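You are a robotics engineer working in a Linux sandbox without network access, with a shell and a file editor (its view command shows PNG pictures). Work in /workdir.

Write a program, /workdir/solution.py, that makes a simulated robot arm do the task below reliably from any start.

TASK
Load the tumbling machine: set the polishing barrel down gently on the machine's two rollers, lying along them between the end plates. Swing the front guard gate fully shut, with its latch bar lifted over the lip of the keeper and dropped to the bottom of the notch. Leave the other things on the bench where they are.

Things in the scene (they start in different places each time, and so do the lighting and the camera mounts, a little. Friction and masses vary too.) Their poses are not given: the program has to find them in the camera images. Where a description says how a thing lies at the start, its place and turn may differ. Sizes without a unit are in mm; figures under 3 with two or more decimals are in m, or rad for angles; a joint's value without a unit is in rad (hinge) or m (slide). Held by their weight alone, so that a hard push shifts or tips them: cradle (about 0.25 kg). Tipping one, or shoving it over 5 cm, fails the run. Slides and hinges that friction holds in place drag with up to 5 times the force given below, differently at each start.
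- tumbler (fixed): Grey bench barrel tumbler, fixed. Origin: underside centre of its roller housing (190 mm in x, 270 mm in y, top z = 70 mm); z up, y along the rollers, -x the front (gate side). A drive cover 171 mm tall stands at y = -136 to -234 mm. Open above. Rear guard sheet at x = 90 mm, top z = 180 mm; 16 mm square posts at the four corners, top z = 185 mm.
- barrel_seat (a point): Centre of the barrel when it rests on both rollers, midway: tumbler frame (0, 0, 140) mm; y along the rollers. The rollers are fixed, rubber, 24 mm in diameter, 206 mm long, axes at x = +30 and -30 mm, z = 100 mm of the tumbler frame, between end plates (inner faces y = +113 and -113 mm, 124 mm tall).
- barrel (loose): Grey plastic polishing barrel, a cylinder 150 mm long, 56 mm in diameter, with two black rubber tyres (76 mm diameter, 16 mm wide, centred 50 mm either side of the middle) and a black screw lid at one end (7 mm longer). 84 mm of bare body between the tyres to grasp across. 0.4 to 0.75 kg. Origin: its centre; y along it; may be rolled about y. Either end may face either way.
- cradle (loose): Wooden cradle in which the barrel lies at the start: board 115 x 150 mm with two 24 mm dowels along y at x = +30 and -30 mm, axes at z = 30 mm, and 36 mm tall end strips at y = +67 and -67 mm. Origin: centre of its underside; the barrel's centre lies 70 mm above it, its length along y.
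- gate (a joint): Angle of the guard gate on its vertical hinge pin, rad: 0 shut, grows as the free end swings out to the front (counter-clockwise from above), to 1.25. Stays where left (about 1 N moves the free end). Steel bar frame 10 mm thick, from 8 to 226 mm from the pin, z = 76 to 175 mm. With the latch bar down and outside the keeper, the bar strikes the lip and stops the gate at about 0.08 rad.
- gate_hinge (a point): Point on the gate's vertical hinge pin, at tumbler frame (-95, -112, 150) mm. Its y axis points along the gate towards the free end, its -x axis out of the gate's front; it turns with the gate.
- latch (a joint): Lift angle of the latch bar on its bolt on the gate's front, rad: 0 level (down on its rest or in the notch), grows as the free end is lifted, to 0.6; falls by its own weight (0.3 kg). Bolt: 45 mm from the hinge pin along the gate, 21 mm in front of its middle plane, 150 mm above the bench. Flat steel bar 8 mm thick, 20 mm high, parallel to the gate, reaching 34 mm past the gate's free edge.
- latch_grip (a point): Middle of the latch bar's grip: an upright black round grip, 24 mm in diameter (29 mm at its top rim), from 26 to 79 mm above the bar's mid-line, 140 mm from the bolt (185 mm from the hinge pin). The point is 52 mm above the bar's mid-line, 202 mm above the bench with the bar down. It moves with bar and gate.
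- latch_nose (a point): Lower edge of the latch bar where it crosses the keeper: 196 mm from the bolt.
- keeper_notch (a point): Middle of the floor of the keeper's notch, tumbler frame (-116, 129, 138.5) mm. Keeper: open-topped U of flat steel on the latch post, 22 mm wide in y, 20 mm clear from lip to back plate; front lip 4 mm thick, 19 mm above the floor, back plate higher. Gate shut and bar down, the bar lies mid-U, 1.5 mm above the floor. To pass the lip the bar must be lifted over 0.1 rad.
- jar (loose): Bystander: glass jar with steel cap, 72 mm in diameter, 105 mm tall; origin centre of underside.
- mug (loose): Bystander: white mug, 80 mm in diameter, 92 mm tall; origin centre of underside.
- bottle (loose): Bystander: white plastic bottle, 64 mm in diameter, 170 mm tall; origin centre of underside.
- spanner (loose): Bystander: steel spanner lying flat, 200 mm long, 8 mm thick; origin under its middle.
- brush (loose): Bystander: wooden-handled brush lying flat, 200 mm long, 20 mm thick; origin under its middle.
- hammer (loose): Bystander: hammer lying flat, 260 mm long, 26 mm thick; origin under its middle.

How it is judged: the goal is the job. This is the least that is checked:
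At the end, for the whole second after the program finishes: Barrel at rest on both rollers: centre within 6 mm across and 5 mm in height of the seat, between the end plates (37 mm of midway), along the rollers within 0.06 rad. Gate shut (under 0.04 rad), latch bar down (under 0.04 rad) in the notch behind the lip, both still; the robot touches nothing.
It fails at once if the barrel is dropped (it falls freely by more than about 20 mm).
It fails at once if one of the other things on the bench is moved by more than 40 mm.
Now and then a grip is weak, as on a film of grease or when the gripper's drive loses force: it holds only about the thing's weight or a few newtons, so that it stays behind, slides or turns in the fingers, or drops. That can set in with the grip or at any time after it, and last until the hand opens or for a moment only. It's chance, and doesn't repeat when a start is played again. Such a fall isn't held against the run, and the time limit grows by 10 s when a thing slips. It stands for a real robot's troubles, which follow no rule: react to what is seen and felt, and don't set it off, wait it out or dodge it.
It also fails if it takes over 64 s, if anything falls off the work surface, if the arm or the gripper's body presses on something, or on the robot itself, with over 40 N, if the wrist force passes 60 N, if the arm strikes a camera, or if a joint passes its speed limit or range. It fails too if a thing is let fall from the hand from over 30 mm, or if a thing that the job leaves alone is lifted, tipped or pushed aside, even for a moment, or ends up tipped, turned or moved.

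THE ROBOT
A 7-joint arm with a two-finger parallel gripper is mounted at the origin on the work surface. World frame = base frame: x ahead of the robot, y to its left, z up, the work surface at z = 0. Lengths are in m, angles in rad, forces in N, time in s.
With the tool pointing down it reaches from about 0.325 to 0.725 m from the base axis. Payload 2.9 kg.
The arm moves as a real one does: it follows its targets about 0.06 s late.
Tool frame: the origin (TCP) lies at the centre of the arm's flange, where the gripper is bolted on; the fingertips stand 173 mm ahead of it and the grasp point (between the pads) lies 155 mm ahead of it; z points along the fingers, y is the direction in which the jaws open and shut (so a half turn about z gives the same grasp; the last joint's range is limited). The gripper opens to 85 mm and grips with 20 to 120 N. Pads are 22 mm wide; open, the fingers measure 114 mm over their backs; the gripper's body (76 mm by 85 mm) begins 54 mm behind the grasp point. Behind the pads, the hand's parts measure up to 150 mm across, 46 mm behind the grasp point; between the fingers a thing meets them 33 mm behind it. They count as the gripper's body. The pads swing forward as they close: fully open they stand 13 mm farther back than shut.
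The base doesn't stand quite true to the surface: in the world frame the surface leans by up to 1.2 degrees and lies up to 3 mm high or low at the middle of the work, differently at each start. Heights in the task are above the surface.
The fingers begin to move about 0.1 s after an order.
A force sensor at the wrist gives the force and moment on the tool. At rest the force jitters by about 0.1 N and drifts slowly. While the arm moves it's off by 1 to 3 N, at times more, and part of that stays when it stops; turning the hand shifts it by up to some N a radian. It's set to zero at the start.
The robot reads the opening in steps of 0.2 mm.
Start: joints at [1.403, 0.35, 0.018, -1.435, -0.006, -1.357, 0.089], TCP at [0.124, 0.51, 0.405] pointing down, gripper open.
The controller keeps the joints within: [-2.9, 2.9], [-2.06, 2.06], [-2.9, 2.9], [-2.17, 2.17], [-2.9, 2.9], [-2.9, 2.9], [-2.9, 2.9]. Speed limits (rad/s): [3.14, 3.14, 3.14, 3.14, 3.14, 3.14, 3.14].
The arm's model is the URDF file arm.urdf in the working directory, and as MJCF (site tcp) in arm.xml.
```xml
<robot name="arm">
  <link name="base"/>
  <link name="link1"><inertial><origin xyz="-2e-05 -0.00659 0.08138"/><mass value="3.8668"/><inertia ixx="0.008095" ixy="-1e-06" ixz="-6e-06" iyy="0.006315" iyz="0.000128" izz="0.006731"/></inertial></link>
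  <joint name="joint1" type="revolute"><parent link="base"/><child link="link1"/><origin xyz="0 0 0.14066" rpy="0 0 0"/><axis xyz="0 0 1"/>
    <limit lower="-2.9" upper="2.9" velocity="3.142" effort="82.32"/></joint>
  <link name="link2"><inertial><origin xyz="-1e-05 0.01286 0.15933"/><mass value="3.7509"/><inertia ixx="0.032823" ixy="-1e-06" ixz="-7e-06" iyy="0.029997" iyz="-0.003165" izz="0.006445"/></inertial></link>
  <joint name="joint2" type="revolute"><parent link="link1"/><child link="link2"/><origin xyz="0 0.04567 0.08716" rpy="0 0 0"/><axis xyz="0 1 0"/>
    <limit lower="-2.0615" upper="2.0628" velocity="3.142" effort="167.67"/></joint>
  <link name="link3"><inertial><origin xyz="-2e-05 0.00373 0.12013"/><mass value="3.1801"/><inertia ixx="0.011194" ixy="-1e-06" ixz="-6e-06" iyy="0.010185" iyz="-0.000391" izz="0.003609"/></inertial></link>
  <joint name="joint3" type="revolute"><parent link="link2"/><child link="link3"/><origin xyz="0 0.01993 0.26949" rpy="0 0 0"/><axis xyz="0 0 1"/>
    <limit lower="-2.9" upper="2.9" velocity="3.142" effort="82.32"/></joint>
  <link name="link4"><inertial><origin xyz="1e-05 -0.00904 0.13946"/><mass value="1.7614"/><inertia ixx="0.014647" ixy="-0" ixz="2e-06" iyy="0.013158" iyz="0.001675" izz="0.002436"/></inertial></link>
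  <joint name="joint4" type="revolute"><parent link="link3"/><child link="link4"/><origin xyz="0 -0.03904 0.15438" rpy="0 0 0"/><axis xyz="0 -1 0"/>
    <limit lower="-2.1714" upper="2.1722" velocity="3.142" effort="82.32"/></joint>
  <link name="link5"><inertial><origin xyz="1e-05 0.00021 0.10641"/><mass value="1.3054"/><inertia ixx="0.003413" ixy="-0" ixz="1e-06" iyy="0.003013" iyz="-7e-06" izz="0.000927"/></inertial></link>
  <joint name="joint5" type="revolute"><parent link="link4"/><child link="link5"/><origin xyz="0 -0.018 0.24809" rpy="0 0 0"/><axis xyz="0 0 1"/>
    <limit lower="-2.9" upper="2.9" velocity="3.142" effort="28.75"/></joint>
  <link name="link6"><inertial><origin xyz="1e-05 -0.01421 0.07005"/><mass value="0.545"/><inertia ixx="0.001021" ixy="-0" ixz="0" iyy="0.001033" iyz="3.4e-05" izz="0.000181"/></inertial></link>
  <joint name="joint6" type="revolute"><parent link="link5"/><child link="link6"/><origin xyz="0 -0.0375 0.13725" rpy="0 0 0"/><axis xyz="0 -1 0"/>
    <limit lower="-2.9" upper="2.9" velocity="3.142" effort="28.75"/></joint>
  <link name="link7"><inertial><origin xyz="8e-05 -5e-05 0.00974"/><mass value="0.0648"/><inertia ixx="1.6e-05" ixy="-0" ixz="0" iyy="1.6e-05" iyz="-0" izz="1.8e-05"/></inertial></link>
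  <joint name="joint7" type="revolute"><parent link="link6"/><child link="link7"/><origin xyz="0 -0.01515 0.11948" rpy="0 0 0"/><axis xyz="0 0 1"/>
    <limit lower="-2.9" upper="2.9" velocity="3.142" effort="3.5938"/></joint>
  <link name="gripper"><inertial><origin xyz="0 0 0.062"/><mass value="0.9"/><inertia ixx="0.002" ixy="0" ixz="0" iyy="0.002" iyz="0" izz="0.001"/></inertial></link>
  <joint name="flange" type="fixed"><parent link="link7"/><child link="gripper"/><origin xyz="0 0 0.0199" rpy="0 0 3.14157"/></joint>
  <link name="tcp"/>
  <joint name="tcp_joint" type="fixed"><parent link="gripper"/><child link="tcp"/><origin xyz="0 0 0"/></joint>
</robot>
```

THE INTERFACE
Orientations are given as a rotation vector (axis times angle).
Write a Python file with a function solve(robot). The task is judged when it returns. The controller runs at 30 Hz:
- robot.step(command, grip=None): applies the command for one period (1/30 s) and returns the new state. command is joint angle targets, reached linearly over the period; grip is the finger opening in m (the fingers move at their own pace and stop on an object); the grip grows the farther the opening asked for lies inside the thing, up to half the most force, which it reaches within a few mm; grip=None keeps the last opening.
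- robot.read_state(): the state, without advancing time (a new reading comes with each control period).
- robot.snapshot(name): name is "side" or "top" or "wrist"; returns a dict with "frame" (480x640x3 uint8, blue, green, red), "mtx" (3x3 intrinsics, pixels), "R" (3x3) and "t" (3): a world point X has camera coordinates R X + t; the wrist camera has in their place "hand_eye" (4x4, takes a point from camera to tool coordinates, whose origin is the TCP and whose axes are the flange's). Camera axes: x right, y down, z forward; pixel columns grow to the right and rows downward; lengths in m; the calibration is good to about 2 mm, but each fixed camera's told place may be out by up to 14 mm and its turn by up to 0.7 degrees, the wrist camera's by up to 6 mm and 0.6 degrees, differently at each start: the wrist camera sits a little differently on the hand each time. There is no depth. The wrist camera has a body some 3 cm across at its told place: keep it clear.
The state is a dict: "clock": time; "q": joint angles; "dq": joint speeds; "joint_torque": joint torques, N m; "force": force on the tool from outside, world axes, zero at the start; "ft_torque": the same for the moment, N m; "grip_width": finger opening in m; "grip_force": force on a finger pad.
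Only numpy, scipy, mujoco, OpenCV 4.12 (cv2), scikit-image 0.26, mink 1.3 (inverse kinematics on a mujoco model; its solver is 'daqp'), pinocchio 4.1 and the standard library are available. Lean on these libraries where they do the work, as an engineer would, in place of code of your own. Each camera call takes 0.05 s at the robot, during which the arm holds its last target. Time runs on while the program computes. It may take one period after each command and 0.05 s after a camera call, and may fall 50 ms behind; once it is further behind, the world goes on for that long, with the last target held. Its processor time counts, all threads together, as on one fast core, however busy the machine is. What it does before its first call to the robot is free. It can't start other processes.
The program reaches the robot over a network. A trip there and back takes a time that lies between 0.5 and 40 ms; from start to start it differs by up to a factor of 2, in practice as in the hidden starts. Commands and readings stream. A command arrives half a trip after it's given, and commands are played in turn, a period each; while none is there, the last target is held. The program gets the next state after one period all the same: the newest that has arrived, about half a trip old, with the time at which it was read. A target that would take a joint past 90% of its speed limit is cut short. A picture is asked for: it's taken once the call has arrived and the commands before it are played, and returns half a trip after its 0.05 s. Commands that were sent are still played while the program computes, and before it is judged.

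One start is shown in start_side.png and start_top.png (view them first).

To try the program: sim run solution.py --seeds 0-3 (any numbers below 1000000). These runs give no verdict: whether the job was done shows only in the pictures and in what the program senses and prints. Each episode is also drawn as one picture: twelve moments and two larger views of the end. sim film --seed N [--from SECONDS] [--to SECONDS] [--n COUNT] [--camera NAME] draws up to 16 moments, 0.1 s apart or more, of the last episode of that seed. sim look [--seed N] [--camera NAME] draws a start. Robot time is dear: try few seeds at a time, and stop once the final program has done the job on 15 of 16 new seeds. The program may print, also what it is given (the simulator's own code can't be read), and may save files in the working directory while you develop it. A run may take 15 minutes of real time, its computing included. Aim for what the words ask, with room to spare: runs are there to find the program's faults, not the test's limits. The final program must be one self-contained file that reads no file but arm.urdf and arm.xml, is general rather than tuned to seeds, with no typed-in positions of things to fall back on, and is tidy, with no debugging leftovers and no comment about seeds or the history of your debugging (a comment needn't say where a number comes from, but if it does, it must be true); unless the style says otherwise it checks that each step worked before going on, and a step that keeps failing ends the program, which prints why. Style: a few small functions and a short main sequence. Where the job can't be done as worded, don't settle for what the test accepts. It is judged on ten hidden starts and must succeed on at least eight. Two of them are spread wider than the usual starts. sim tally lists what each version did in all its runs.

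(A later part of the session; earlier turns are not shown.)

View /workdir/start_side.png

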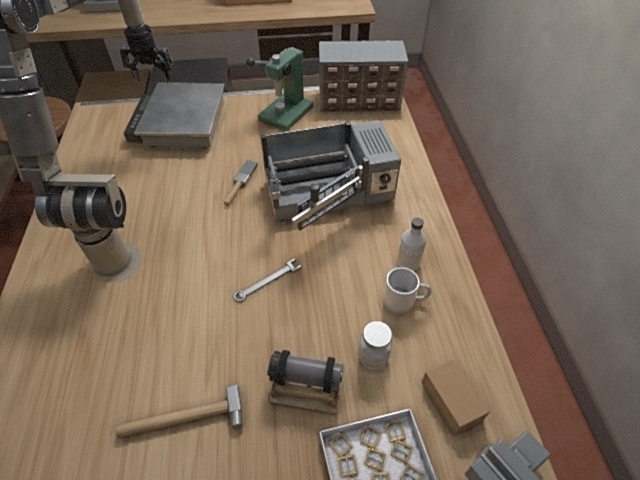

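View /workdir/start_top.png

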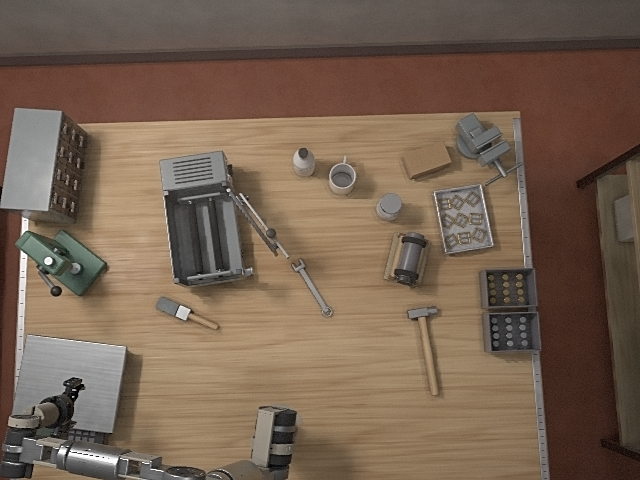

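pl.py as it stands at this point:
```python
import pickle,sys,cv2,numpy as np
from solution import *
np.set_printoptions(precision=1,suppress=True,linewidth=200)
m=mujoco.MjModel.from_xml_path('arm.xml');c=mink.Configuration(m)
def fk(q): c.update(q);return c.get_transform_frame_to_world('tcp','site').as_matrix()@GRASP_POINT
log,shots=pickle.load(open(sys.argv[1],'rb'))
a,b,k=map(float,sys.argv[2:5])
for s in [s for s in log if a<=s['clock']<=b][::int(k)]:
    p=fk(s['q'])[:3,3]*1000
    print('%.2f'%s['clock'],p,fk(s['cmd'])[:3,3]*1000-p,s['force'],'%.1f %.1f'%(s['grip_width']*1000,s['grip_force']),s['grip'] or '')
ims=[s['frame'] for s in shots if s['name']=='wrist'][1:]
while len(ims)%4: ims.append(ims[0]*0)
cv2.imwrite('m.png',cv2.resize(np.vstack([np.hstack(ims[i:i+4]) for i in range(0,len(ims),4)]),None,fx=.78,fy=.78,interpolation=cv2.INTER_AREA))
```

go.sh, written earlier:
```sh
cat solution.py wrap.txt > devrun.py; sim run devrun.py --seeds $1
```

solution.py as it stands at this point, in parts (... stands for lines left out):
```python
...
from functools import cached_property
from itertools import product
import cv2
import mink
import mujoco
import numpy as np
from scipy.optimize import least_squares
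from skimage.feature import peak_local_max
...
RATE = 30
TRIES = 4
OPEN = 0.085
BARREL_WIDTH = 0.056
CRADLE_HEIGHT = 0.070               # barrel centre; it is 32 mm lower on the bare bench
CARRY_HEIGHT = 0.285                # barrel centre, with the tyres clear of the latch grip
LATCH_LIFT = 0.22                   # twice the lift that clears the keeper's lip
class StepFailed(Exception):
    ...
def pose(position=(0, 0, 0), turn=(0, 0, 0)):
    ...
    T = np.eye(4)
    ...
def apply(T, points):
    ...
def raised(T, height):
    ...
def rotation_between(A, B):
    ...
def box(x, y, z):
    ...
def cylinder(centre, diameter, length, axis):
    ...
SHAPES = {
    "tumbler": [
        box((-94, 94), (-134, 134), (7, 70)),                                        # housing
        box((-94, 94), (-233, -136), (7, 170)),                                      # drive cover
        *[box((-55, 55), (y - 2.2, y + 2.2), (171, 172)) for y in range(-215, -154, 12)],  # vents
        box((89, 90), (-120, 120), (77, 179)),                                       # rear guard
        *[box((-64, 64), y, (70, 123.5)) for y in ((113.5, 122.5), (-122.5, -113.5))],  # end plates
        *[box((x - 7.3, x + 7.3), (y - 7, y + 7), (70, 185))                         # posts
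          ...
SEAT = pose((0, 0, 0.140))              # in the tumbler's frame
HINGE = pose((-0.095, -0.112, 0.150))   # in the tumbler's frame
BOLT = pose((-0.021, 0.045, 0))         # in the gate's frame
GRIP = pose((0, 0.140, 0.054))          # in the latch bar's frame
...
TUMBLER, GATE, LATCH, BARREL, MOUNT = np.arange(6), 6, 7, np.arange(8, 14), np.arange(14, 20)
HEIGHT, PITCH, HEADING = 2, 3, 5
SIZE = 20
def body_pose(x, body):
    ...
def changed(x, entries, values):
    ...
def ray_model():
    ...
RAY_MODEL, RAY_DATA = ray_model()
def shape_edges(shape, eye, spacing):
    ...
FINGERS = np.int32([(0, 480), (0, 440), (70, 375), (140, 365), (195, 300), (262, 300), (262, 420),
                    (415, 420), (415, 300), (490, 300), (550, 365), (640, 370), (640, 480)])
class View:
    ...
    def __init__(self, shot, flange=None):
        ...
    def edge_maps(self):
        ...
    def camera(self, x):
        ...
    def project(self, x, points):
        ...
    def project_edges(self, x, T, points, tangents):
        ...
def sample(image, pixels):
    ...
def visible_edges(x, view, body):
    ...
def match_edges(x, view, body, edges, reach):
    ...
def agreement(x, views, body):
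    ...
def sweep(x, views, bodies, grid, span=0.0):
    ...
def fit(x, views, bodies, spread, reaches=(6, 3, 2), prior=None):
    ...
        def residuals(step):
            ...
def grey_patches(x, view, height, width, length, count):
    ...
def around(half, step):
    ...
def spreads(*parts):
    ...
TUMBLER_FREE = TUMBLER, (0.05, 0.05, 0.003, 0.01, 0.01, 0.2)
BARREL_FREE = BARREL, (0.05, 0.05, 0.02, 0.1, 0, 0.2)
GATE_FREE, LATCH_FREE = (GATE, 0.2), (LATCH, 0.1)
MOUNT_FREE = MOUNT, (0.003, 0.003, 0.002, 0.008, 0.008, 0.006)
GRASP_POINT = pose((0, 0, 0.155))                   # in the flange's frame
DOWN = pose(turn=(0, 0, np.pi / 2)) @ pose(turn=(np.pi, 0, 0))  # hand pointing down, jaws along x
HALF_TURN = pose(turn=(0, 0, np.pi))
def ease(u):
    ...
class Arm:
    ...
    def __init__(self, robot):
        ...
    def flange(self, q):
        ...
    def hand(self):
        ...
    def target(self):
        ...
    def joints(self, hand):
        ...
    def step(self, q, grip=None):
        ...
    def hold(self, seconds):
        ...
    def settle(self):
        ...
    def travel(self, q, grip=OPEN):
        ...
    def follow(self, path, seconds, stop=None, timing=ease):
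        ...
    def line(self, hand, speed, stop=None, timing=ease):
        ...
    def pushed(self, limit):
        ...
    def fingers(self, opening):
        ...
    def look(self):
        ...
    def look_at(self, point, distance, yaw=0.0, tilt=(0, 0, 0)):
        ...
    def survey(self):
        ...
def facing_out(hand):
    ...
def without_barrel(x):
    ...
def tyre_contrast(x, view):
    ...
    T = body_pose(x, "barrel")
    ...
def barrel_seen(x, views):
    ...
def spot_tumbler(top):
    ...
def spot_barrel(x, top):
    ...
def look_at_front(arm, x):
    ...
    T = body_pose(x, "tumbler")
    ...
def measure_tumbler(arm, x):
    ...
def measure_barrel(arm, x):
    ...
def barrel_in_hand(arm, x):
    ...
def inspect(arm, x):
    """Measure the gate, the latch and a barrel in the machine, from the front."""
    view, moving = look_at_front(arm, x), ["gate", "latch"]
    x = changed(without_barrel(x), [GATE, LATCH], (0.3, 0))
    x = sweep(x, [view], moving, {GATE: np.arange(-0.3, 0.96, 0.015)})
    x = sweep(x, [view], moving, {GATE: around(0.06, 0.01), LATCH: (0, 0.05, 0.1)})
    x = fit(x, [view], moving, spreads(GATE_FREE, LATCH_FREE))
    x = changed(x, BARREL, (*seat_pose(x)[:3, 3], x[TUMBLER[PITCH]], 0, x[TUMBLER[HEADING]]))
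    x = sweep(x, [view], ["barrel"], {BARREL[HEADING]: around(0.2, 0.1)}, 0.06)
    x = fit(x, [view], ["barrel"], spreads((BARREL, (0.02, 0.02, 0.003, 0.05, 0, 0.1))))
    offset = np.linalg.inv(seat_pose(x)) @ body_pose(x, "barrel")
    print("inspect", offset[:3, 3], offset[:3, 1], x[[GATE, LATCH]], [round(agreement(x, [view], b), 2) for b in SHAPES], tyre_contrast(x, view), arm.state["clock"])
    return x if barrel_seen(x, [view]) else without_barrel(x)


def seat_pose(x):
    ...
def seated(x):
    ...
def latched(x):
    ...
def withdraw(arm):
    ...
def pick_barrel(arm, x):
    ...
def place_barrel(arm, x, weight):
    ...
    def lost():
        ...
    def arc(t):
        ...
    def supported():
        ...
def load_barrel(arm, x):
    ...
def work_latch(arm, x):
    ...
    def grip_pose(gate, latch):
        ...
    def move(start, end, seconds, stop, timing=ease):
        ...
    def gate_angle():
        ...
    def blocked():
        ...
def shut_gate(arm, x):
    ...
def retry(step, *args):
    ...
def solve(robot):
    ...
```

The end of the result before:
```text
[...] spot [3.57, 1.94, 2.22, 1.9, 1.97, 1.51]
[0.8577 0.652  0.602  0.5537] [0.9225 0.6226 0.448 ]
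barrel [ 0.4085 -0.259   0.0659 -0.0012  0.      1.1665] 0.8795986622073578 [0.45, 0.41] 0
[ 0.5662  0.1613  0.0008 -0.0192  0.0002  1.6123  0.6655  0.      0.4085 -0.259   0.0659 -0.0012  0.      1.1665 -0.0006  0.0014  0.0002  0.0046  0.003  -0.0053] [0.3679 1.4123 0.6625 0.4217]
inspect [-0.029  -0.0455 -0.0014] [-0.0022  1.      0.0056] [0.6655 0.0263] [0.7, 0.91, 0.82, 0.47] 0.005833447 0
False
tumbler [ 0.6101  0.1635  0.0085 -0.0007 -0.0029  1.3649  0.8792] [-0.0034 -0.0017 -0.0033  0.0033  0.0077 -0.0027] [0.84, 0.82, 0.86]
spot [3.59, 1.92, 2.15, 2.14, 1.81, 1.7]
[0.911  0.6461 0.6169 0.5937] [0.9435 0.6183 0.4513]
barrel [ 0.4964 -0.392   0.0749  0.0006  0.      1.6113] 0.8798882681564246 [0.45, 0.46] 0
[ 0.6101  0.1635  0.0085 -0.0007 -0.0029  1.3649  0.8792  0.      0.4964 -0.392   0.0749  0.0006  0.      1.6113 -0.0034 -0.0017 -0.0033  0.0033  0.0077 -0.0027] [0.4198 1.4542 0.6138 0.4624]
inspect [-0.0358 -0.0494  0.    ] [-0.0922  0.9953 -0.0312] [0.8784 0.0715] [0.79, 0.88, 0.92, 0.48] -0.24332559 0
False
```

```bash
cd /workdir; python - <<'E'
s=open('solution.py').read()
a='''    x = sweep(x, [view], moving, {GATE: around(0.06, 0.01), LATCH: (0, 0.05, 0.1)})
    x = fit(x, [view], moving, spreads(GATE_FREE, LATCH_FREE))
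'''
b='''    if x[GATE] < 0.12:  # only over the keeper can the bar stay up by itself
        x = sweep(x, [view], moving, {GATE: around(0.06, 0.01), LATCH: (0, 0.05, 0.1)})
        x = fit(x, [view], moving, spreads(GATE_FREE, LATCH_FREE))
    else:
        x = fit(x, [view], moving, spreads(GATE_FREE))
'''
assert a in s
open('solution.py','w').write(s.replace(a,b))
E
bash go.sh 2-9
```

```text
seed 2: ran (45.92 s, 2.94 s of it while the program computed)
  peaks (forces smoothed over 0.04 s; joint_speed as a share of its limit): {'wrist_N': 30.71, 'joint_speed': 0.63}
  printed:
    tumbler [ 0.5809  0.1663  0.0038 -0.0032 -0.0104  1.3767  0.6667] [-0.0007 -0.0007 -0.0032  0.0084 -0.0078  0.0076] [0.82, 0.87, 0.81]
    spot [3.68, 2.13, 2.01, 1.84, 1.55, 1.68]
    barrel [ 0.5361 -0.2594  0.0696  0.0212  0.      1.1736] 0.9132791327913279 [0.49, 0.49] 10.8083
    held [ 0.0007 -0.001   0.018 ] [ 0.9966  0.0008 -0.0826] 0.549618320610687 15.5417
    weight -16.612983976082706 29.73650425672531
    load_barrel: the barrel slipped in the fingers.
    barrel [ 0.5335 -0.259   0.0695  0.0199  0.      1.1614] 0.8991825613079019 [0.48, 0.5] 19.8667
    held [-0.0011 -0.0005  0.0028] [ 0.9998  0.0004 -0.0211] 0.7155172413793104 24.2667
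    weight 5.887814932363098 64.05246376991272
    held [-0.0011 -0.0005  0.0021] [ 0.9999  0.0007 -0.0133] 0.7327586206896551 27.825
    touch [0.0002 0.0002 0.0025] [-2.8288  0.9939  4.5975]
    inspect [-0.0025  0.0004  0.    ] [ 0.006   1.     -0.0073] [0.6678 0.    ] [0.77, 0.95, 0.87, 0.86] 0.4403417 32.3333
    shut 0.0006198945839412939 [-5.3686 -9.2955  0.3482] 39.6333
    down [-5.4132 -2.0848  9.3211] 0.0006848520489495802
    inspect [-0.0024  0.0001  0.0004] [ 0.0022  0.9999 -0.0122] [0.0067 0.006 ] [0.77, 0.83, 0.76, 0.8] 0.45607704 44.3667
    Done: the barrel is on the rollers and the gate is shut and latched.
    data/r869683.pkl
seed 3: ran (46.1 s, 2.8 s of it while the program computed)
  peaks (forces smoothed over 0.04 s; joint_speed as a share of its limit): {'wrist_N': 37.2, 'joint_speed': 0.63}
  printed:
    tumbler [ 0.5663  0.1622  0.0025 -0.0198 -0.0019  1.6027  0.6665] [-0.0009  0.0022 -0.0015  0.0059  0.0008  0.0042] [0.84, 0.87, 0.84]
    spot [3.65, 1.9, 2.31, 1.98, 1.93, 1.6]
    barrel [ 0.4104 -0.2581  0.0676  0.0043  0.      1.1526] 0.8817204301075269 [0.49, 0.5] 11.0833
    held [-0.0027 -0.0003  0.0186] [ 0.9999  0.0023 -0.0171] 0.6929133858267716 15.675
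    weight -26.198931328283425 37.6159143447876
    load_barrel: the barrel slipped in the fingers.
    barrel [ 0.4089 -0.2582  0.068  -0.      0.      1.1474] 0.907859078590786 [0.48, 0.5] 20.075
    held [-0.0006 -0.0001  0.0011] [1.     0.0037 0.0087] 0.8 24.4833
    weight 6.961304555700963 64.31460499763489
    held [-0.0003 -0.0005  0.0013] [ 1.     -0.0019  0.0007] 0.7155172413793104 27.9333
    touch [0.0004 0.0003 0.0031] [ 0.6134 -0.6381  0.9542]
    inspect [-0.0013  0.0009  0.0004] [ 0.0109  0.9999 -0.0084] [0.6682 0.    ] [0.75, 0.91, 0.78, 0.85] 0.46040225 32.425
    shut -0.00526441451374815 [-1.1074 -7.5961 -1.5111] 39.95
    down [-5.4387 -1.0382  8.0949] 0.0003329930139543136
    inspect [-0.0019  0.0004  0.0011] [ 0.0154  0.9996 -0.024 ] [ 0.0074 -0.0076] [0.75, 0.81, 0.86, 0.86] 0.4354372 44.5833
    Done: the barrel is on the rollers and the gate is shut and latched.
    data/r492098.pkl
seed 4: ran (37.49 s, 2.09 s of it while the program computed)
  peaks (forces smoothed over 0.04 s; joint_speed as a share of its limit): {'wrist_N': 19.62, 'joint_speed': 0.62}
  printed:
    tumbler [0.635  0.1785 0.0002 0.009  0.0092 1.3814 0.666 ] [ 0.0007  0.0049 -0.0043  0.0079 -0.0037  0.0095] [0.81, 0.88, 0.87]
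    spot [3.49, 1.76, 2.1, 2.17, 1.71, 1.9]
    barrel [ 0.5246 -0.2737  0.0756  0.0212  0.      1.1951] 0.8942857142857142 [0.38, 0.38] 10.8833
    held [-0.0008  0.0007  0.0045] [1.     0.0025 0.0012] 0.7916666666666666 15.2417
    weight 4.916584219550815 63.89989972114563
    held [-0.0006  0.0012  0.0048] [1.     0.0038 0.0033] 0.8416666666666667 18.775
    touch [ 0.0004 -0.0007  0.0021] [0.5384 1.5257 1.9152]
    inspect [ 0.0015  0.0001 -0.0026] [-0.0091  0.9997  0.0248] [0.6613 0.    ] [0.66, 0.87, 0.78, 0.8] 0.42710042 23.4417
    shut -0.0060509627464075955 [-9.3487 -6.6348  4.7726] 31.0917
    down [-9.7875 -1.0295 16.5174] 0.0003948173731745386
    inspect [ 0.001   0.0004 -0.0019] [-0.0078  0.9998  0.0188] [ 0.0006 -0.0123] [0.65, 0.81, 0.78, 0.81] 0.40441537 35.9583
    Done: the barrel is on the rollers and the gate is shut and latched.
    data/r103419.pkl
seed 5: ran (46.81 s, 2.44 s of it while the program computed)
  peaks (forces smoothed over 0.04 s; joint_speed as a share of its limit): {'wrist_N': 18.14, 'joint_speed': 0.62}
  printed:
    tumbler [ 0.6242  0.1969  0.006  -0.0001 -0.0153  1.464   0.6689] [-0.0019  0.0079 -0.0033  0.007  -0.0041  0.0062] [0.84, 0.9, 0.84]
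    spot [3.7, 2.45, 1.78, 1.87, 1.81, 2.12]
    barrel [ 0.5601 -0.3751  0.0664  0.0185  0.      1.5494] 0.8842975206611571 [0.49, 0.49] 10.7667
    held [-0.0009 -0.0006  0.016 ] [ 0.9999  0.0088 -0.0124] 0.7372262773722628 15.4917
    weight -7.8841902368971555 23.791199326515198
    load_barrel: the barrel slipped in the fingers.
    barrel [ 0.559  -0.3779  0.0662  0.0235  0.      1.5344] 0.8867403314917127 [0.49, 0.49] 20.4333
    held [ 0.     -0.0006  0.001 ] [ 0.9999 -0.0006 -0.0147] 0.8135593220338984 25.0417
    weight 5.863214079401485 64.08437132835388
    held [-0.0004 -0.0005  0.0022] [ 0.9998  0.002  -0.0213] 0.7833333333333333 28.575
    touch [ 0.0001 -0.0001  0.0011] [0.6704 0.5642 2.4186]
    inspect [-0.0005 -0.0005  0.0004] [-0.0106  0.9999  0.0075] [0.6712 0.    ] [0.73, 0.92, 0.94, 0.81] 0.46258843 33.1833
    shut -0.0024079425530689758 [-3.2826 -8.1742  0.4273] 40.7083
    down [-4.1096 -2.4485  7.7338] 0.0004187755499154566
    inspect [-0.0006 -0.0005  0.0008] [-0.0062  1.      0.0017] [0.0054 0.0144] [0.75, 0.85, 0.8, 0.84] 0.46703482 45.275
    Done: the barrel is on the rollers and the gate is shut and latched.
    data/r487519.pkl
seed 6: ran (36.1 s, 1.98 s of it while the program computed)
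  peaks (forces smoothed over 0.04 s; joint_speed as a share of its limit): {'wrist_N': 12.05, 'joint_speed': 0.63}
  printed:
    tumbler [0.6022 0.1685 0.0041 0.0135 0.001  1.5159 0.4557] [-0.0021  0.0009  0.0012  0.0057 -0.0001  0.0016] [0.83, 0.87, 0.84]
    spot [1.79, 3.19, 1.89, 2.21, 1.59, 1.95]
    barrel [ 0.4799 -0.411   0.0753  0.0435  0.      1.173 ] 0.8972222222222223 [0.44, 0.48] 10.625
    held [-0.      0.0007  0.0003] [ 1.     -0.0038  0.0035] 0.7570093457943925 14.9333
    weight 4.260875197510226 63.79924535751343
    held [0.0002 0.0006 0.0018] [ 1.      0.0031 -0.001 ] 0.6851851851851852 18.4417
    touch [0.0003 0.0001 0.0036] [ 0.8717 -0.4297  1.7622]
    inspect [-0.0009  0.0007  0.0008] [-0.0033  0.9999  0.0107] [0.4563 0.    ] [0.72, 0.73, 0.88, 0.86] 0.48694187 22.8417
    shut -0.00606563709426422 [-6.4939 -6.7585  2.4737] 29.7167
    down [-5.9244 -1.5933 10.0019] 0.0003329463922959741
    inspect [-0.0008  0.0006  0.0007] [-0.0035  0.9999  0.0102] [ 0.0045 -0.0081] [0.69, 0.73, 0.73, 0.87] 0.48830426 34.45
    Done: the barrel is on the rollers and the gate is shut and latched.
    data/r981578.pkl
seed 7: ran (37.21 s, 2.46 s of it while the program computed)
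  peaks (forces smoothed over 0.04 s; joint_speed as a share of its limit): {'wrist_N': 10.88, 'joint_speed': 0.62}
  printed:
    tumbler [ 0.6     0.1996  0.0082 -0.0094 -0.0087  1.6121  0.7512] [ 0.0015  0.0027 -0.0011  0.0105 -0.0042  0.0068] [0.83, 0.86, 0.86]
    spot [3.53, 2.24, 1.64, 2.18, 1.81, 1.89]
    barrel [ 0.5577 -0.3065  0.0702  0.0232  0.      1.3489] 0.8770949720670391 [0.43, 0.42] 10.85
    held [ 0.0004 -0.0003  0.0003] [ 1.      0.0006 -0.0052] 0.7155172413793104 15.3167
    weight 6.63368361032847 64.26555275917053
    held [ 0.0007 -0.0001  0.0015] [ 0.9998 -0.0026 -0.0206] 0.7217391304347827 18.8583
    touch [0.0002 0.0002 0.0025] [-0.7336  0.6808  2.4096]
    inspect [-0.0009  0.      0.0003] [ 0.0182  0.9996 -0.0216] [0.7504 0.    ] [0.73, 0.87, 0.92, 0.88] 0.4152555 23.3083
    shut -0.003554551978497411 [-2.712  -9.0217 -0.8014] 31.0333
    down [-4.8806 -2.6383  8.2126] 0.0007845511240960057
    inspect [-0.0009 -0.0001 -0.0004] [ 0.0185  0.9997 -0.0181] [ 0.0047 -0.0032] [0.78, 0.8, 0.81, 0.88] 0.41895473 35.6667
    Done: the barrel is on the rollers and the gate is shut and latched.
    data/r114210.pkl
seed 8: ran (37.28 s, 2.03 s of it while the program computed)
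  peaks (forces smoothed over 0.04 s; joint_speed as a share of its limit): {'wrist_N': 10.58, 'joint_speed': 0.63}
  printed:
    tumbler [0.5953 0.1787 0.0001 0.0058 0.0034 1.6524 0.6365] [ 0.0026  0.0018 -0.0013  0.0077 -0.0084  0.0006] [0.85, 0.86, 0.88]
    spot [3.73, 2.29, 2.01, 1.67, 1.62, 1.99]
    barrel [ 0.3605 -0.3258  0.0745  0.0082  0.      1.7103] 0.8840970350404312 [0.48, 0.48] 10.9417
    held [-0.0002  0.      0.003 ] [ 0.9999 -0.0007  0.01  ] 0.7796610169491526 15.6333
    weight 5.727610105715354 64.06274914741516
    held [0.0003 0.0002 0.0025] [0.9999 0.0023 0.0129] 0.7203389830508474 19.1583
    touch [ 0.0003 -0.      0.0029] [-2.5742  2.6634  3.8434]
    inspect [-0.0017 -0.0005  0.0015] [-0.0048  1.      0.0054] [0.6367 0.    ] [0.67, 0.79, 0.79, 0.91] 0.49393296 23.6917
    shut -0.0057457715993265435 [-1.758  -9.0939  0.423 ] 31.1
    down [-4.4112 -0.4738  8.1758] 0.0002812522880584478
    inspect [-0.0018 -0.0006  0.0012] [-0.0055  1.      0.0069] [ 0.0054 -0.01  ] [0.71, 0.83, 0.8, 0.87] 0.4954058 35.7667
    Done: the barrel is on the rollers and the gate is shut and latched.
    data/r838572.pkl
seed 9: ran (37.01 s, 2.46 s of it while the program computed)
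  peaks (forces smoothed over 0.04 s; joint_speed as a share of its limit): {'wrist_N': 16.52, 'joint_speed': 0.62}
  printed:
    tumbler [ 0.6289  0.1657 -0.002   0.0121  0.0069  1.6886  0.4541] [-0.0024  0.0017 -0.0012 -0.0011 -0.0053  0.0012] [0.82, 0.86, 0.82]
    spot [3.61, 2.39, 2.11, 2.25, 1.9, 2.18]
    barrel [ 0.5924 -0.2659  0.0716  0.0408  0.      2.3119] 0.8016085790884718 [0.39, 0.37] 10.7
    held [ 0.0012 -0.0001  0.0006] [ 0.9998  0.0021 -0.0191] 0.6636363636363637 15.7333
    weight 5.028993738811665 64.00347590446472
    held [0.0002 0.0002 0.0011] [ 1.      0.0028 -0.0041] 0.7363636363636363 19.2583
    touch [0.0003 0.0004 0.0018] [-1.1151  0.227   3.8209]
    inspect [-0.     -0.001  -0.0001] [-0.0069  1.     -0.0047] [0.4556 0.    ] [0.67, 0.77, 0.82, 0.8] 0.3864916 23.9417
    shut -0.005654041526760745 [-5.2876 -8.6092  3.0193] 30.975
    down [-8.2903 -1.203  13.8681] 0.00020928723165339336
    inspect [-0.0011 -0.001   0.001 ] [-0.0071  1.     -0.0019] [0.0046 0.003 ] [0.68, 0.8, 0.81, 0.86] 0.37850362 35.4417
    Done: the barrel is on the rollers and the gate is shut and latched.
    data/r303942.pkl
seed 2 drawn, picture: /workdir/pics/film_15_2.png
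seed 3 drawn, picture: /workdir/pics/film_15_3.png
seed 4 drawn, picture: /workdir/pics/film_15_4.png
seed 5 drawn, picture: /workdir/pics/film_15_5.png
seed 6 drawn, picture: /workdir/pics/film_15_6.png
seed 7 drawn, picture: /workdir/pics/film_15_7.png
seed 8 drawn, picture: /workdir/pics/film_15_8.png
seed 9 drawn, picture: /workdir/pics/film_15_9.png
8 run
```

```bash
cd /workdir; python pl.py data/r492098.pkl 13.6 16.8 2;  python pl.py data/r487519.pkl 14 16.3 2; python pl.py data/r103419.pkl 26 34 5; python pl.py data/r492098.pkl 0 0 1
```

View /workdir/m.png

```text
13.61 [ 410.7 -257.7  103.1] [-0.3 -0.4 -5.2] [-0.6 -0.8 -0.8] 85.0 0.0 
13.68 [ 410.6 -257.7   96.2] [-0.2 -0.4 -5. ] [-0.5 -0.8 -0.2] 85.0 0.0 
13.74 [ 410.5 -257.7   89.6] [-0.1 -0.4 -4.5] [-0.5 -1.   0.1] 85.0 0.0 
13.81 [ 410.4 -257.9   83.5] [-0.  -0.3 -3.9] [-0.9 -1.1  0.1] 85.0 0.0 
13.88 [ 410.3 -257.9   78.4] [ 0.1 -0.2 -3. ] [-0.7 -1.1 -0.4] 85.0 0.0 
13.94 [ 410.3 -258.    74.4] [ 0.1 -0.1 -2.1] [-0.7 -0.6 -0.3] 85.0 0.0 
14.01 [ 410.3 -258.    71.7] [ 0.1 -0.1 -1.2] [-0.6 -0.6 -0.2] 85.0 0.0 
14.07 [ 410.3 -258.1   70.2] [ 0.1 -0.  -0.4] [-0.9 -0.5 -0.2] 85.0 0.0 
14.14 [ 410.4 -258.1   69.6] [ 0.  0. -0.] [-0.5 -0.6 -0.2] 85.0 0.0 
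14.21 [ 410.5 -258.2   69.6] [-0.1  0.  -0. ] [-0.5 -0.7  0. ] 85.0 0.0 0.064
14.28 [ 410.5 -258.2   69.6] [-0.1  0.1 -0. ] [-0.5 -0.5 -0.1] 81.5 0.0 0.064
14.34 [ 410.5 -258.2   69.6] [-0.1  0.  -0. ] [-0.3 -0.3 -0.1] 72.7 0.0 0.064
14.41 [ 410.5 -258.2   69.6] [-0.1  0.  -0. ] [-0.3 -0.6 -0.2] 64.5 0.0 0.064
14.47 [ 410.5 -258.2   69.6] [-0.1  0.  -0. ] [-0.3 -0.7  0. ] 64.1 0.0 0.064
14.54 [ 410.5 -258.2   69.6] [-0.1  0.  -0. ] [-0.5 -0.6 -0.2] 64.1 0.0 
14.61 [ 410.5 -258.2   69.6] [-0.1  0.  -0. ] [-0.3 -0.3 -0.1] 64.1 0.0 
14.68 [ 410.5 -258.2   69.6] [-0.1  0.  -0. ] [-0.6 -0.7 -0. ] 64.1 0.0 0.03
14.74 [ 410.5 -258.2   69.6] [-0.1  0.1 -0. ] [-0.5 -0.5 -0.2] 60.6 0.0 0.03
14.81 [ 410.7 -257.8   70.1] [-0.3 -0.4 -0.5] [ 0.5  1.2 10.1] 54.3 64.8 0.03
14.88 [ 410.7 -257.8   70.1] [-0.3 -0.3 -0.5] [ 0.4  1.7 10.1] 54.3 64.7 0.03
14.94 [ 410.7 -257.8   70.1] [-0.2 -0.3 -0.5] [ 0.7  2.2 12. ] 54.3 64.8 
15.01 [ 410.7 -257.9   69.8] [-0.2 -0.3  0.6] [0.8 1.5 3.9] 54.3 65.0 
15.07 [ 410.7 -257.9   69.8] [-0.2 -0.3  2.5] [ 0.7  1.1 -0.1] 54.3 57.2 
15.14 [ 410.1 -257.7   69.7] [ 0.3 -0.4  5.6] [ 2.6 -1.1 -1.5] 54.8 39.9 
15.21 [ 407.5 -256.8   71.2] [ 2.9 -1.3  7.7] [-0.1 -1.1 -3. ] 54.8 37.8 
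15.28 [ 406.8 -256.5   74.7] [ 3.6 -1.6  7.2] [-1.2 -0.6 -3. ] 54.8 34.2 
15.34 [ 407.6 -256.9   78.9] [ 2.8 -1.2  5. ] [-0.6 -0.   0.5] 54.8 25.4 
15.41 [ 408.8 -257.5   82.4] [ 1.6 -0.7  2.2] [-0.2  0.4  3.9] 54.3 19.7 
15.47 [ 409.7 -257.9   84.8] [ 0.7 -0.2 -0.2] [-1.   1.9 13.1] 52.7 35.1 
15.54 [ 411.2 -258.6   86.8] [-0.8  0.5 -2.2] [-0.3  2.4 19.6] 51.5 37.8 
15.61 [ 412.1 -259.    88. ] [-1.7  0.9 -3.4] [-0.6  3.2 22.3] 50.8 37.6 
15.68 [ 412.6 -259.2   88.7] [-2.2  1.1 -4.1] [-0.3  3.4 24. ] 50.3 37.6 
15.86 [ 413.1 -259.5   89.5] [-2.7  1.4 -4.9] [-0.6  3.7 25.7] 49.6 37.6 
15.93 [ 413.3 -259.5   89.6] [-2.9  1.4 -5.1] [-0.2  3.6 26.6] 49.6 37.6 
15.99 [ 413.3 -259.6   89.7] [-2.9  1.5 -5.5] [-0.4  3.8 27. ] 49.6 37.6 
16.06 [ 413.3 -259.6   89.7] [-2.9  1.5 -6.9] [-0.3  3.5 27.2] 49.6 37.6 
16.12 [ 413.3 -259.6   89.7] [-2.9  1.5 -9. ] [-1.2  4.3 28.2] 49.6 37.9 
16.19 [ 414.9 -260.3   89.5] [ -4.4   2.1 -11.7] [-0.7  4.6 33.2] 49.6 41.4 
16.26 [ 416.7 -261.1   88.8] [ -6.3   3.  -12.5] [-1.1  6.3 38.5] 49.6 52.4 0.085
16.32 [ 418.8 -262.    89.2] [ -8.3   3.9 -12.8] [-0.1  5.9 33.8] 49.6 46.7 0.085
16.39 [ 414.  -260.1   83.9] [-3.6  2.  -7.5] [-8.9  4.2  0.2] 57.8 0.0 0.085
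16.46 [ 412.1 -260.9   82.1] [-1.7  2.8 -5.7] [-0.3 -0.7  0.6] 67.3 0.0 0.085
16.52 [ 411.5 -261.1   80.7] [-1.   3.  -4.3] [-0.4 -1.  -0.4] 76.4 0.0 0.085
16.59 [ 411.  -260.6   79.5] [-0.6  2.5 -3.1] [-0.5 -0.5  0.1] 84.3 0.0 0.085
16.66 [ 410.8 -259.8   78.5] [-0.4  1.7 -2.1] [-0.5 -0.7 -0. ] 85.0 0.0 0.085
16.73 [ 411.  -258.7   77.8] [-0.6  0.6 -1.4] [-0.4 -0.9  0. ] 85.0 0.0 0.085
16.79 [ 410.8 -258.6   77.4] [-0.4  0.4 -0.6] [-0.6 -0.7 -0.2] 85.0 0.0 
14.03 [ 560.2 -375.1   68.4] [-0.1  0.  -0.1] [ 1.2 -0.5  0.1] 85.0 0.0 0.064
14.09 [ 560.2 -375.1   68.4] [-0.1  0.1 -0. ] [ 1.1 -0.8  0.1] 81.5 0.0 0.064
14.16 [ 560.2 -375.1   68.4] [-0.1  0.  -0. ] [ 1.2 -0.4  0.1] 72.7 0.0 0.064
14.22 [ 560.2 -375.1   68.4] [-0.1  0.1 -0. ] [ 1.  -0.4  0.2] 64.5 0.0 0.064
14.29 [ 560.2 -375.1   68.4] [-0.1  0.  -0.1] [ 1.1 -0.6  0. ] 64.1 0.0 0.064
14.36 [ 560.2 -375.1   68.4] [-0.1  0.1 -0. ] [ 1.1 -0.5  0.5] 64.1 0.0 
14.43 [ 560.2 -375.1   68.4] [-0.1  0.  -0.1] [ 1.2 -0.4  0.3] 64.1 0.0 
14.49 [ 560.2 -375.1   68.4] [-0.1  0.1 -0.1] [ 1.2 -0.5  0.2] 64.1 0.0 0.03
14.56 [ 560.2 -375.1   68.4] [-0.1  0.1 -0.1] [ 1.2 -0.5  0.2] 60.6 0.0 0.03
14.62 [ 560.1 -374.5   69. ] [ 0.  -0.6 -0.6] [1.3 0.1 1.1] 54.3 64.1 0.03
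14.69 [ 560.  -374.7   68.9] [ 0.1 -0.4 -0.5] [2.2 0.9 9.5] 54.3 65.0 0.03
14.76 [ 560.  -374.7   68.9] [ 0.1 -0.4 -0.5] [2.5 1.2 6.5] 54.3 64.8 
14.82 [ 559.9 -374.7   68.9] [ 0.2 -0.4  0.2] [2.1 1.  5.1] 54.3 64.6 
14.89 [ 559.9 -374.7   68.4] [ 0.3 -0.4  2.7] [ 1.8 -0.   1.8] 55.2 26.5 
14.96 [ 559.8 -374.7   68.4] [ 0.3 -0.4  5.7] [ 3.1 -0.8 -1. ] 55.2 24.1 
15.03 [ 558.3 -374.1   68.6] [ 1.8 -1.   9. ] [ 2.5 -1.2 -1.2] 55.2 23.8 
15.09 [ 557.  -373.7   70.5] [ 3.1 -1.3 10.2] [ 0.9 -1.  -2.6] 55.2 22.7 
15.16 [ 557.2 -373.8   74.5] [ 2.9 -1.3  8.1] [ 0.7 -0.2 -1.7] 55.2 20.5 
15.22 [ 558.  -373.9   78.2] [ 2.1 -1.2  5.1] [ 1.   0.3 -0.6] 55.2 17.6 
15.29 [ 558.1 -374.    80.6] [ 2.  -1.1  2.8] [0.4 1.8 0.5] 55.2 14.4 
15.36 [ 558.9 -374.    81.9] [ 1.3 -1.1  1.4] [0.9 3.1 2.8] 54.5 22.6 
15.43 [ 559.4 -374.4   83.2] [ 0.8 -0.7  0.2] [1.1 3.2 4.9] 54.1 23.7 
15.49 [ 559.8 -374.5   84.2] [ 0.3 -0.6 -0.8] [0.5 3.6 6.6] 53.8 23.8 
15.68 [ 560.2 -374.7   85.2] [-0.1 -0.4 -1.8] [0.7 4.  8.1] 53.4 23.8 
15.74 [ 560.3 -374.7   85.3] [-0.2 -0.4 -2. ] [0.7 4.2 8.1] 53.4 23.8 
15.81 [ 560.3 -374.7   85.3] [-0.2 -0.4 -2.4] [0.6 4.2 8.8] 53.1 23.8 
15.88 [ 560.3 -374.7   85.3] [-0.2 -0.4 -3.7] [0.8 4.2 8.7] 53.1 23.8 
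15.94 [ 560.3 -374.7   85.3] [-0.2 -0.4 -5.9] [-0.1  4.7  9.1] 53.1 23.9 
16.01 [ 561.2 -375.5   85.4] [-1.1  0.4 -8.8] [-0.4  4.   9.9] 53.1 23.6 
16.07 [ 562.7 -376.2   85.4] [ -2.6   1.1 -11.7] [ 0.1  4.3 11.3] 53.1 23.9 
16.14 [ 563.6 -376.5   84.9] [ -3.5   1.4 -13.8] [ 0.1  5.5 14.3] 53.1 28.3 
16.21 [ 564.3 -376.7   83.9] [ -4.2   1.6 -14.5] [ 0.7  6.1 17.1] 53.1 37.8 
16.27 [ 564.6 -376.9   82.7] [ -4.5   1.8 -14.1] [ 1.7  4.3 11.3] 54.1 28.3 
26.02 [574.  -37.3 206.5] [-0.   0.1 -0.1] [-0.   0.9  0. ] 60.1 0.0 
26.19 [574.1 -37.3 206.5] [-0.1  0.1 -0.1] [0.  1.  0.1] 60.1 0.0 
26.36 [574.1 -37.3 206.5] [-0.1  0.1 -0.1] [-0.2  1.   0.1] 51.7 0.0 
26.52 [574.1 -37.4 206.7] [-0.1  0.2 -0.2] [-0.7  1.1  3.5] 27.3 51.2 
26.69 [574.1 -37.4 206.7] [-0.1  0.2 -0.1] [-0.1  0.9  3.2] 27.0 60.1 
26.86 [573.9 -37.4 206.8] [1.4 0.9 3.1] [ 1.3 -0.  -0. ] 27.0 60.1 
27.02 [575.4 -36.2 212.2] [3.3 1.5 6.2] [-1.1 -0.4 -1.3] 27.0 60.1 
27.19 [579.6 -34.1 222.1] [3.9 1.9 5.9] [-1.7  0.1 -0.4] 27.0 60.1 
27.36 [583.4 -32.2 229.8] [3.6 1.8 4.4] [-2.2 -1.   0.9] 27.0 60.1 
27.52 [585.5 -31.2 233.4] [2.3 1.1 2.2] [-3.7 -1.7  1.8] 27.0 60.1 
27.69 [586.5 -30.7 234.7] [1.  1.  0.8] [-4.4 -1.9  2.2] 27.0 60.1 
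27.86 [586.7 -30.6 234.9] [-0.9  3.6  0.6] [-3.7 -2.7  2. ] 27.0 60.1 
28.02 [584.8 -28.3 234.6] [-2.7  7.2  0.9] [-7.4 -2.6  4.1] 27.0 60.1 
28.19 [579.7 -20.4 234.4] [-2.7  8.8  1.1] [-8.6 -2.1  5.4] 27.0 60.1 
28.36 [573.7  -8.9 234.6] [-2.5  9.7  0.9] [-9.6 -2.8  6.5] 27.0 60.1 
28.52 [567.9   5.1 234.8] [-1.8  9.9  0.6] [-11.6  -2.    7.4] 27.0 60.1 
28.69 [563.   20.5 234.8] [-0.6  8.7  0.5] [-13.6  -2.2   9.8] 27.0 60.1 
28.86 [559.8  34.4 234.9] [0.3 7.3 0.4] [-13.4  -0.4   9.5] 27.0 60.1 
29.02 [558.   46.  234.9] [1.1 5.  0.4] [-14.6  -0.6  10.4] 27.0 60.1 
29.19 [557.1  53.4 234.7] [1.5 3.  0.4] [-14.6  -0.9  10.3] 27.0 60.1 
29.36 [556.8  56.7 234.6] [1.8 1.6 0.6] [-14.2  -0.7   9.8] 27.0 60.1 
29.52 [556.7  57.4 234.5] [1.8 2.2 0.6] [-14.2  -1.3   9.7] 27.0 60.1 
29.69 [556.3  61.  234.3] [2.1 1.8 0.9] [-13.   -0.6   9.4] 27.0 60.1 
29.86 [555.9  64.3 234. ] [2.5 1.6 1.1] [-11.4  -0.3   8. ] 27.0 60.1 
30.02 [555.7  67.6 233.8] [2.7 1.6 1.3] [-11.1  -0.6   7.8] 27.0 60.1 
30.19 [555.6  70.8 233.5] [3.  1.4 1.5] [-10.7   0.    7.5] 27.0 60.1 
30.36 [555.5  74.2 233.3] [3.2 1.2 1.8] [-10.2   0.9   6.4] 27.0 60.1 
30.52 [555.4  78.3 232.9] [3.5 0.3 2.1] [-8.7  0.2  5.8] 27.0 60.1 
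30.69 [555.3  78.4 232.9] [3.8 3.3 2.1] [-9.1 -2.7  5. ] 27.0 60.1 
30.86 [555.6  78.4 233. ] [3.9 6.5 1.9] [-9.6 -4.   5.4] 27.0 60.1 
31.02 [556.2  78.4 233.8] [3.5 9.  1.1] [-9.1 -5.   4.7] 27.0 60.1 
31.19 [556.3  78.4 233.9] [3.4 8.2 1.1] [-9.  -5.8  4.6] 27.0 60.1 
31.36 [556.3  78.3 233.9] [2.8 2.6 1.1] [-10.1  -2.8   6.1] 27.0 60.1 
31.52 [556.2  78.3 233.8] [ 2.6 -0.1  1.2] [-12.   -1.3   7.6] 27.0 60.1 
31.69 [556.2  78.3 233.8] [ 2.6 -0.1  1.2] [-12.   -1.9   7.6] 27.0 60.1 
31.86 [555.9  78.3 233.4] [2.2 0.  0.6] [-11.7  -1.6   7.6] 27.0 60.1 
32.02 [554.3  78.6 230.7] [1.9 0.1 0.1] [-12.3  -0.8   8.3] 27.0 60.1 
32.19 [551.4  79.2 225.9] [ 1.5  0.1 -0.4] [-12.2  -1.4   6.9] 27.0 60.1 
32.36 [547.9  79.8 219.2] [ 1.5  0.1 -0.4] [-11.4  -1.6   5.9] 27.0 60.1 
32.52 [544.7  80.4 212.3] [1.6 0.1 0.1] [-11.9  -1.7   4.3] 27.0 60.1 
32.69 [542.4  80.8 206.5] [1.9 0.  0.9] [-10.9  -0.7   9. ] 27.0 60.3 
32.86 [542.8  80.8 206.4] [ 0.5  0.2 -1.4] [-10.3  -0.1  15. ] 27.0 60.2 
33.02 [543.   80.8 206.3] [ 0.2  0.3 -1.8] [-9.8  0.  16.6] 27.0 60.2 
33.19 [544.1  81.1 205.7] [-0.9 -0.  -1.2] [ 0.7  1.7 -0.5] 30.5 0.0 0.085
33.36 [543.2  88.3 203.8] [-0.  -7.3  0.7] [-0.2  4.5 -0.5] 55.2 0.0 0.085
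33.52 [543.   82.5 203. ] [ 0.1 -1.5  1.6] [ 0.5  1.5 -0. ] 78.5 0.0 0.085
33.69 [542.8  80.8 203.5] [0.3 0.3 1. ] [0.4 1.6 0.1] 85.0 0.0 0.085
33.86 [541.9  81.2 206.7] [ 1.2 -0.1 10.4] [ 0.7  2.4 -2.1] 85.0 0.0
```

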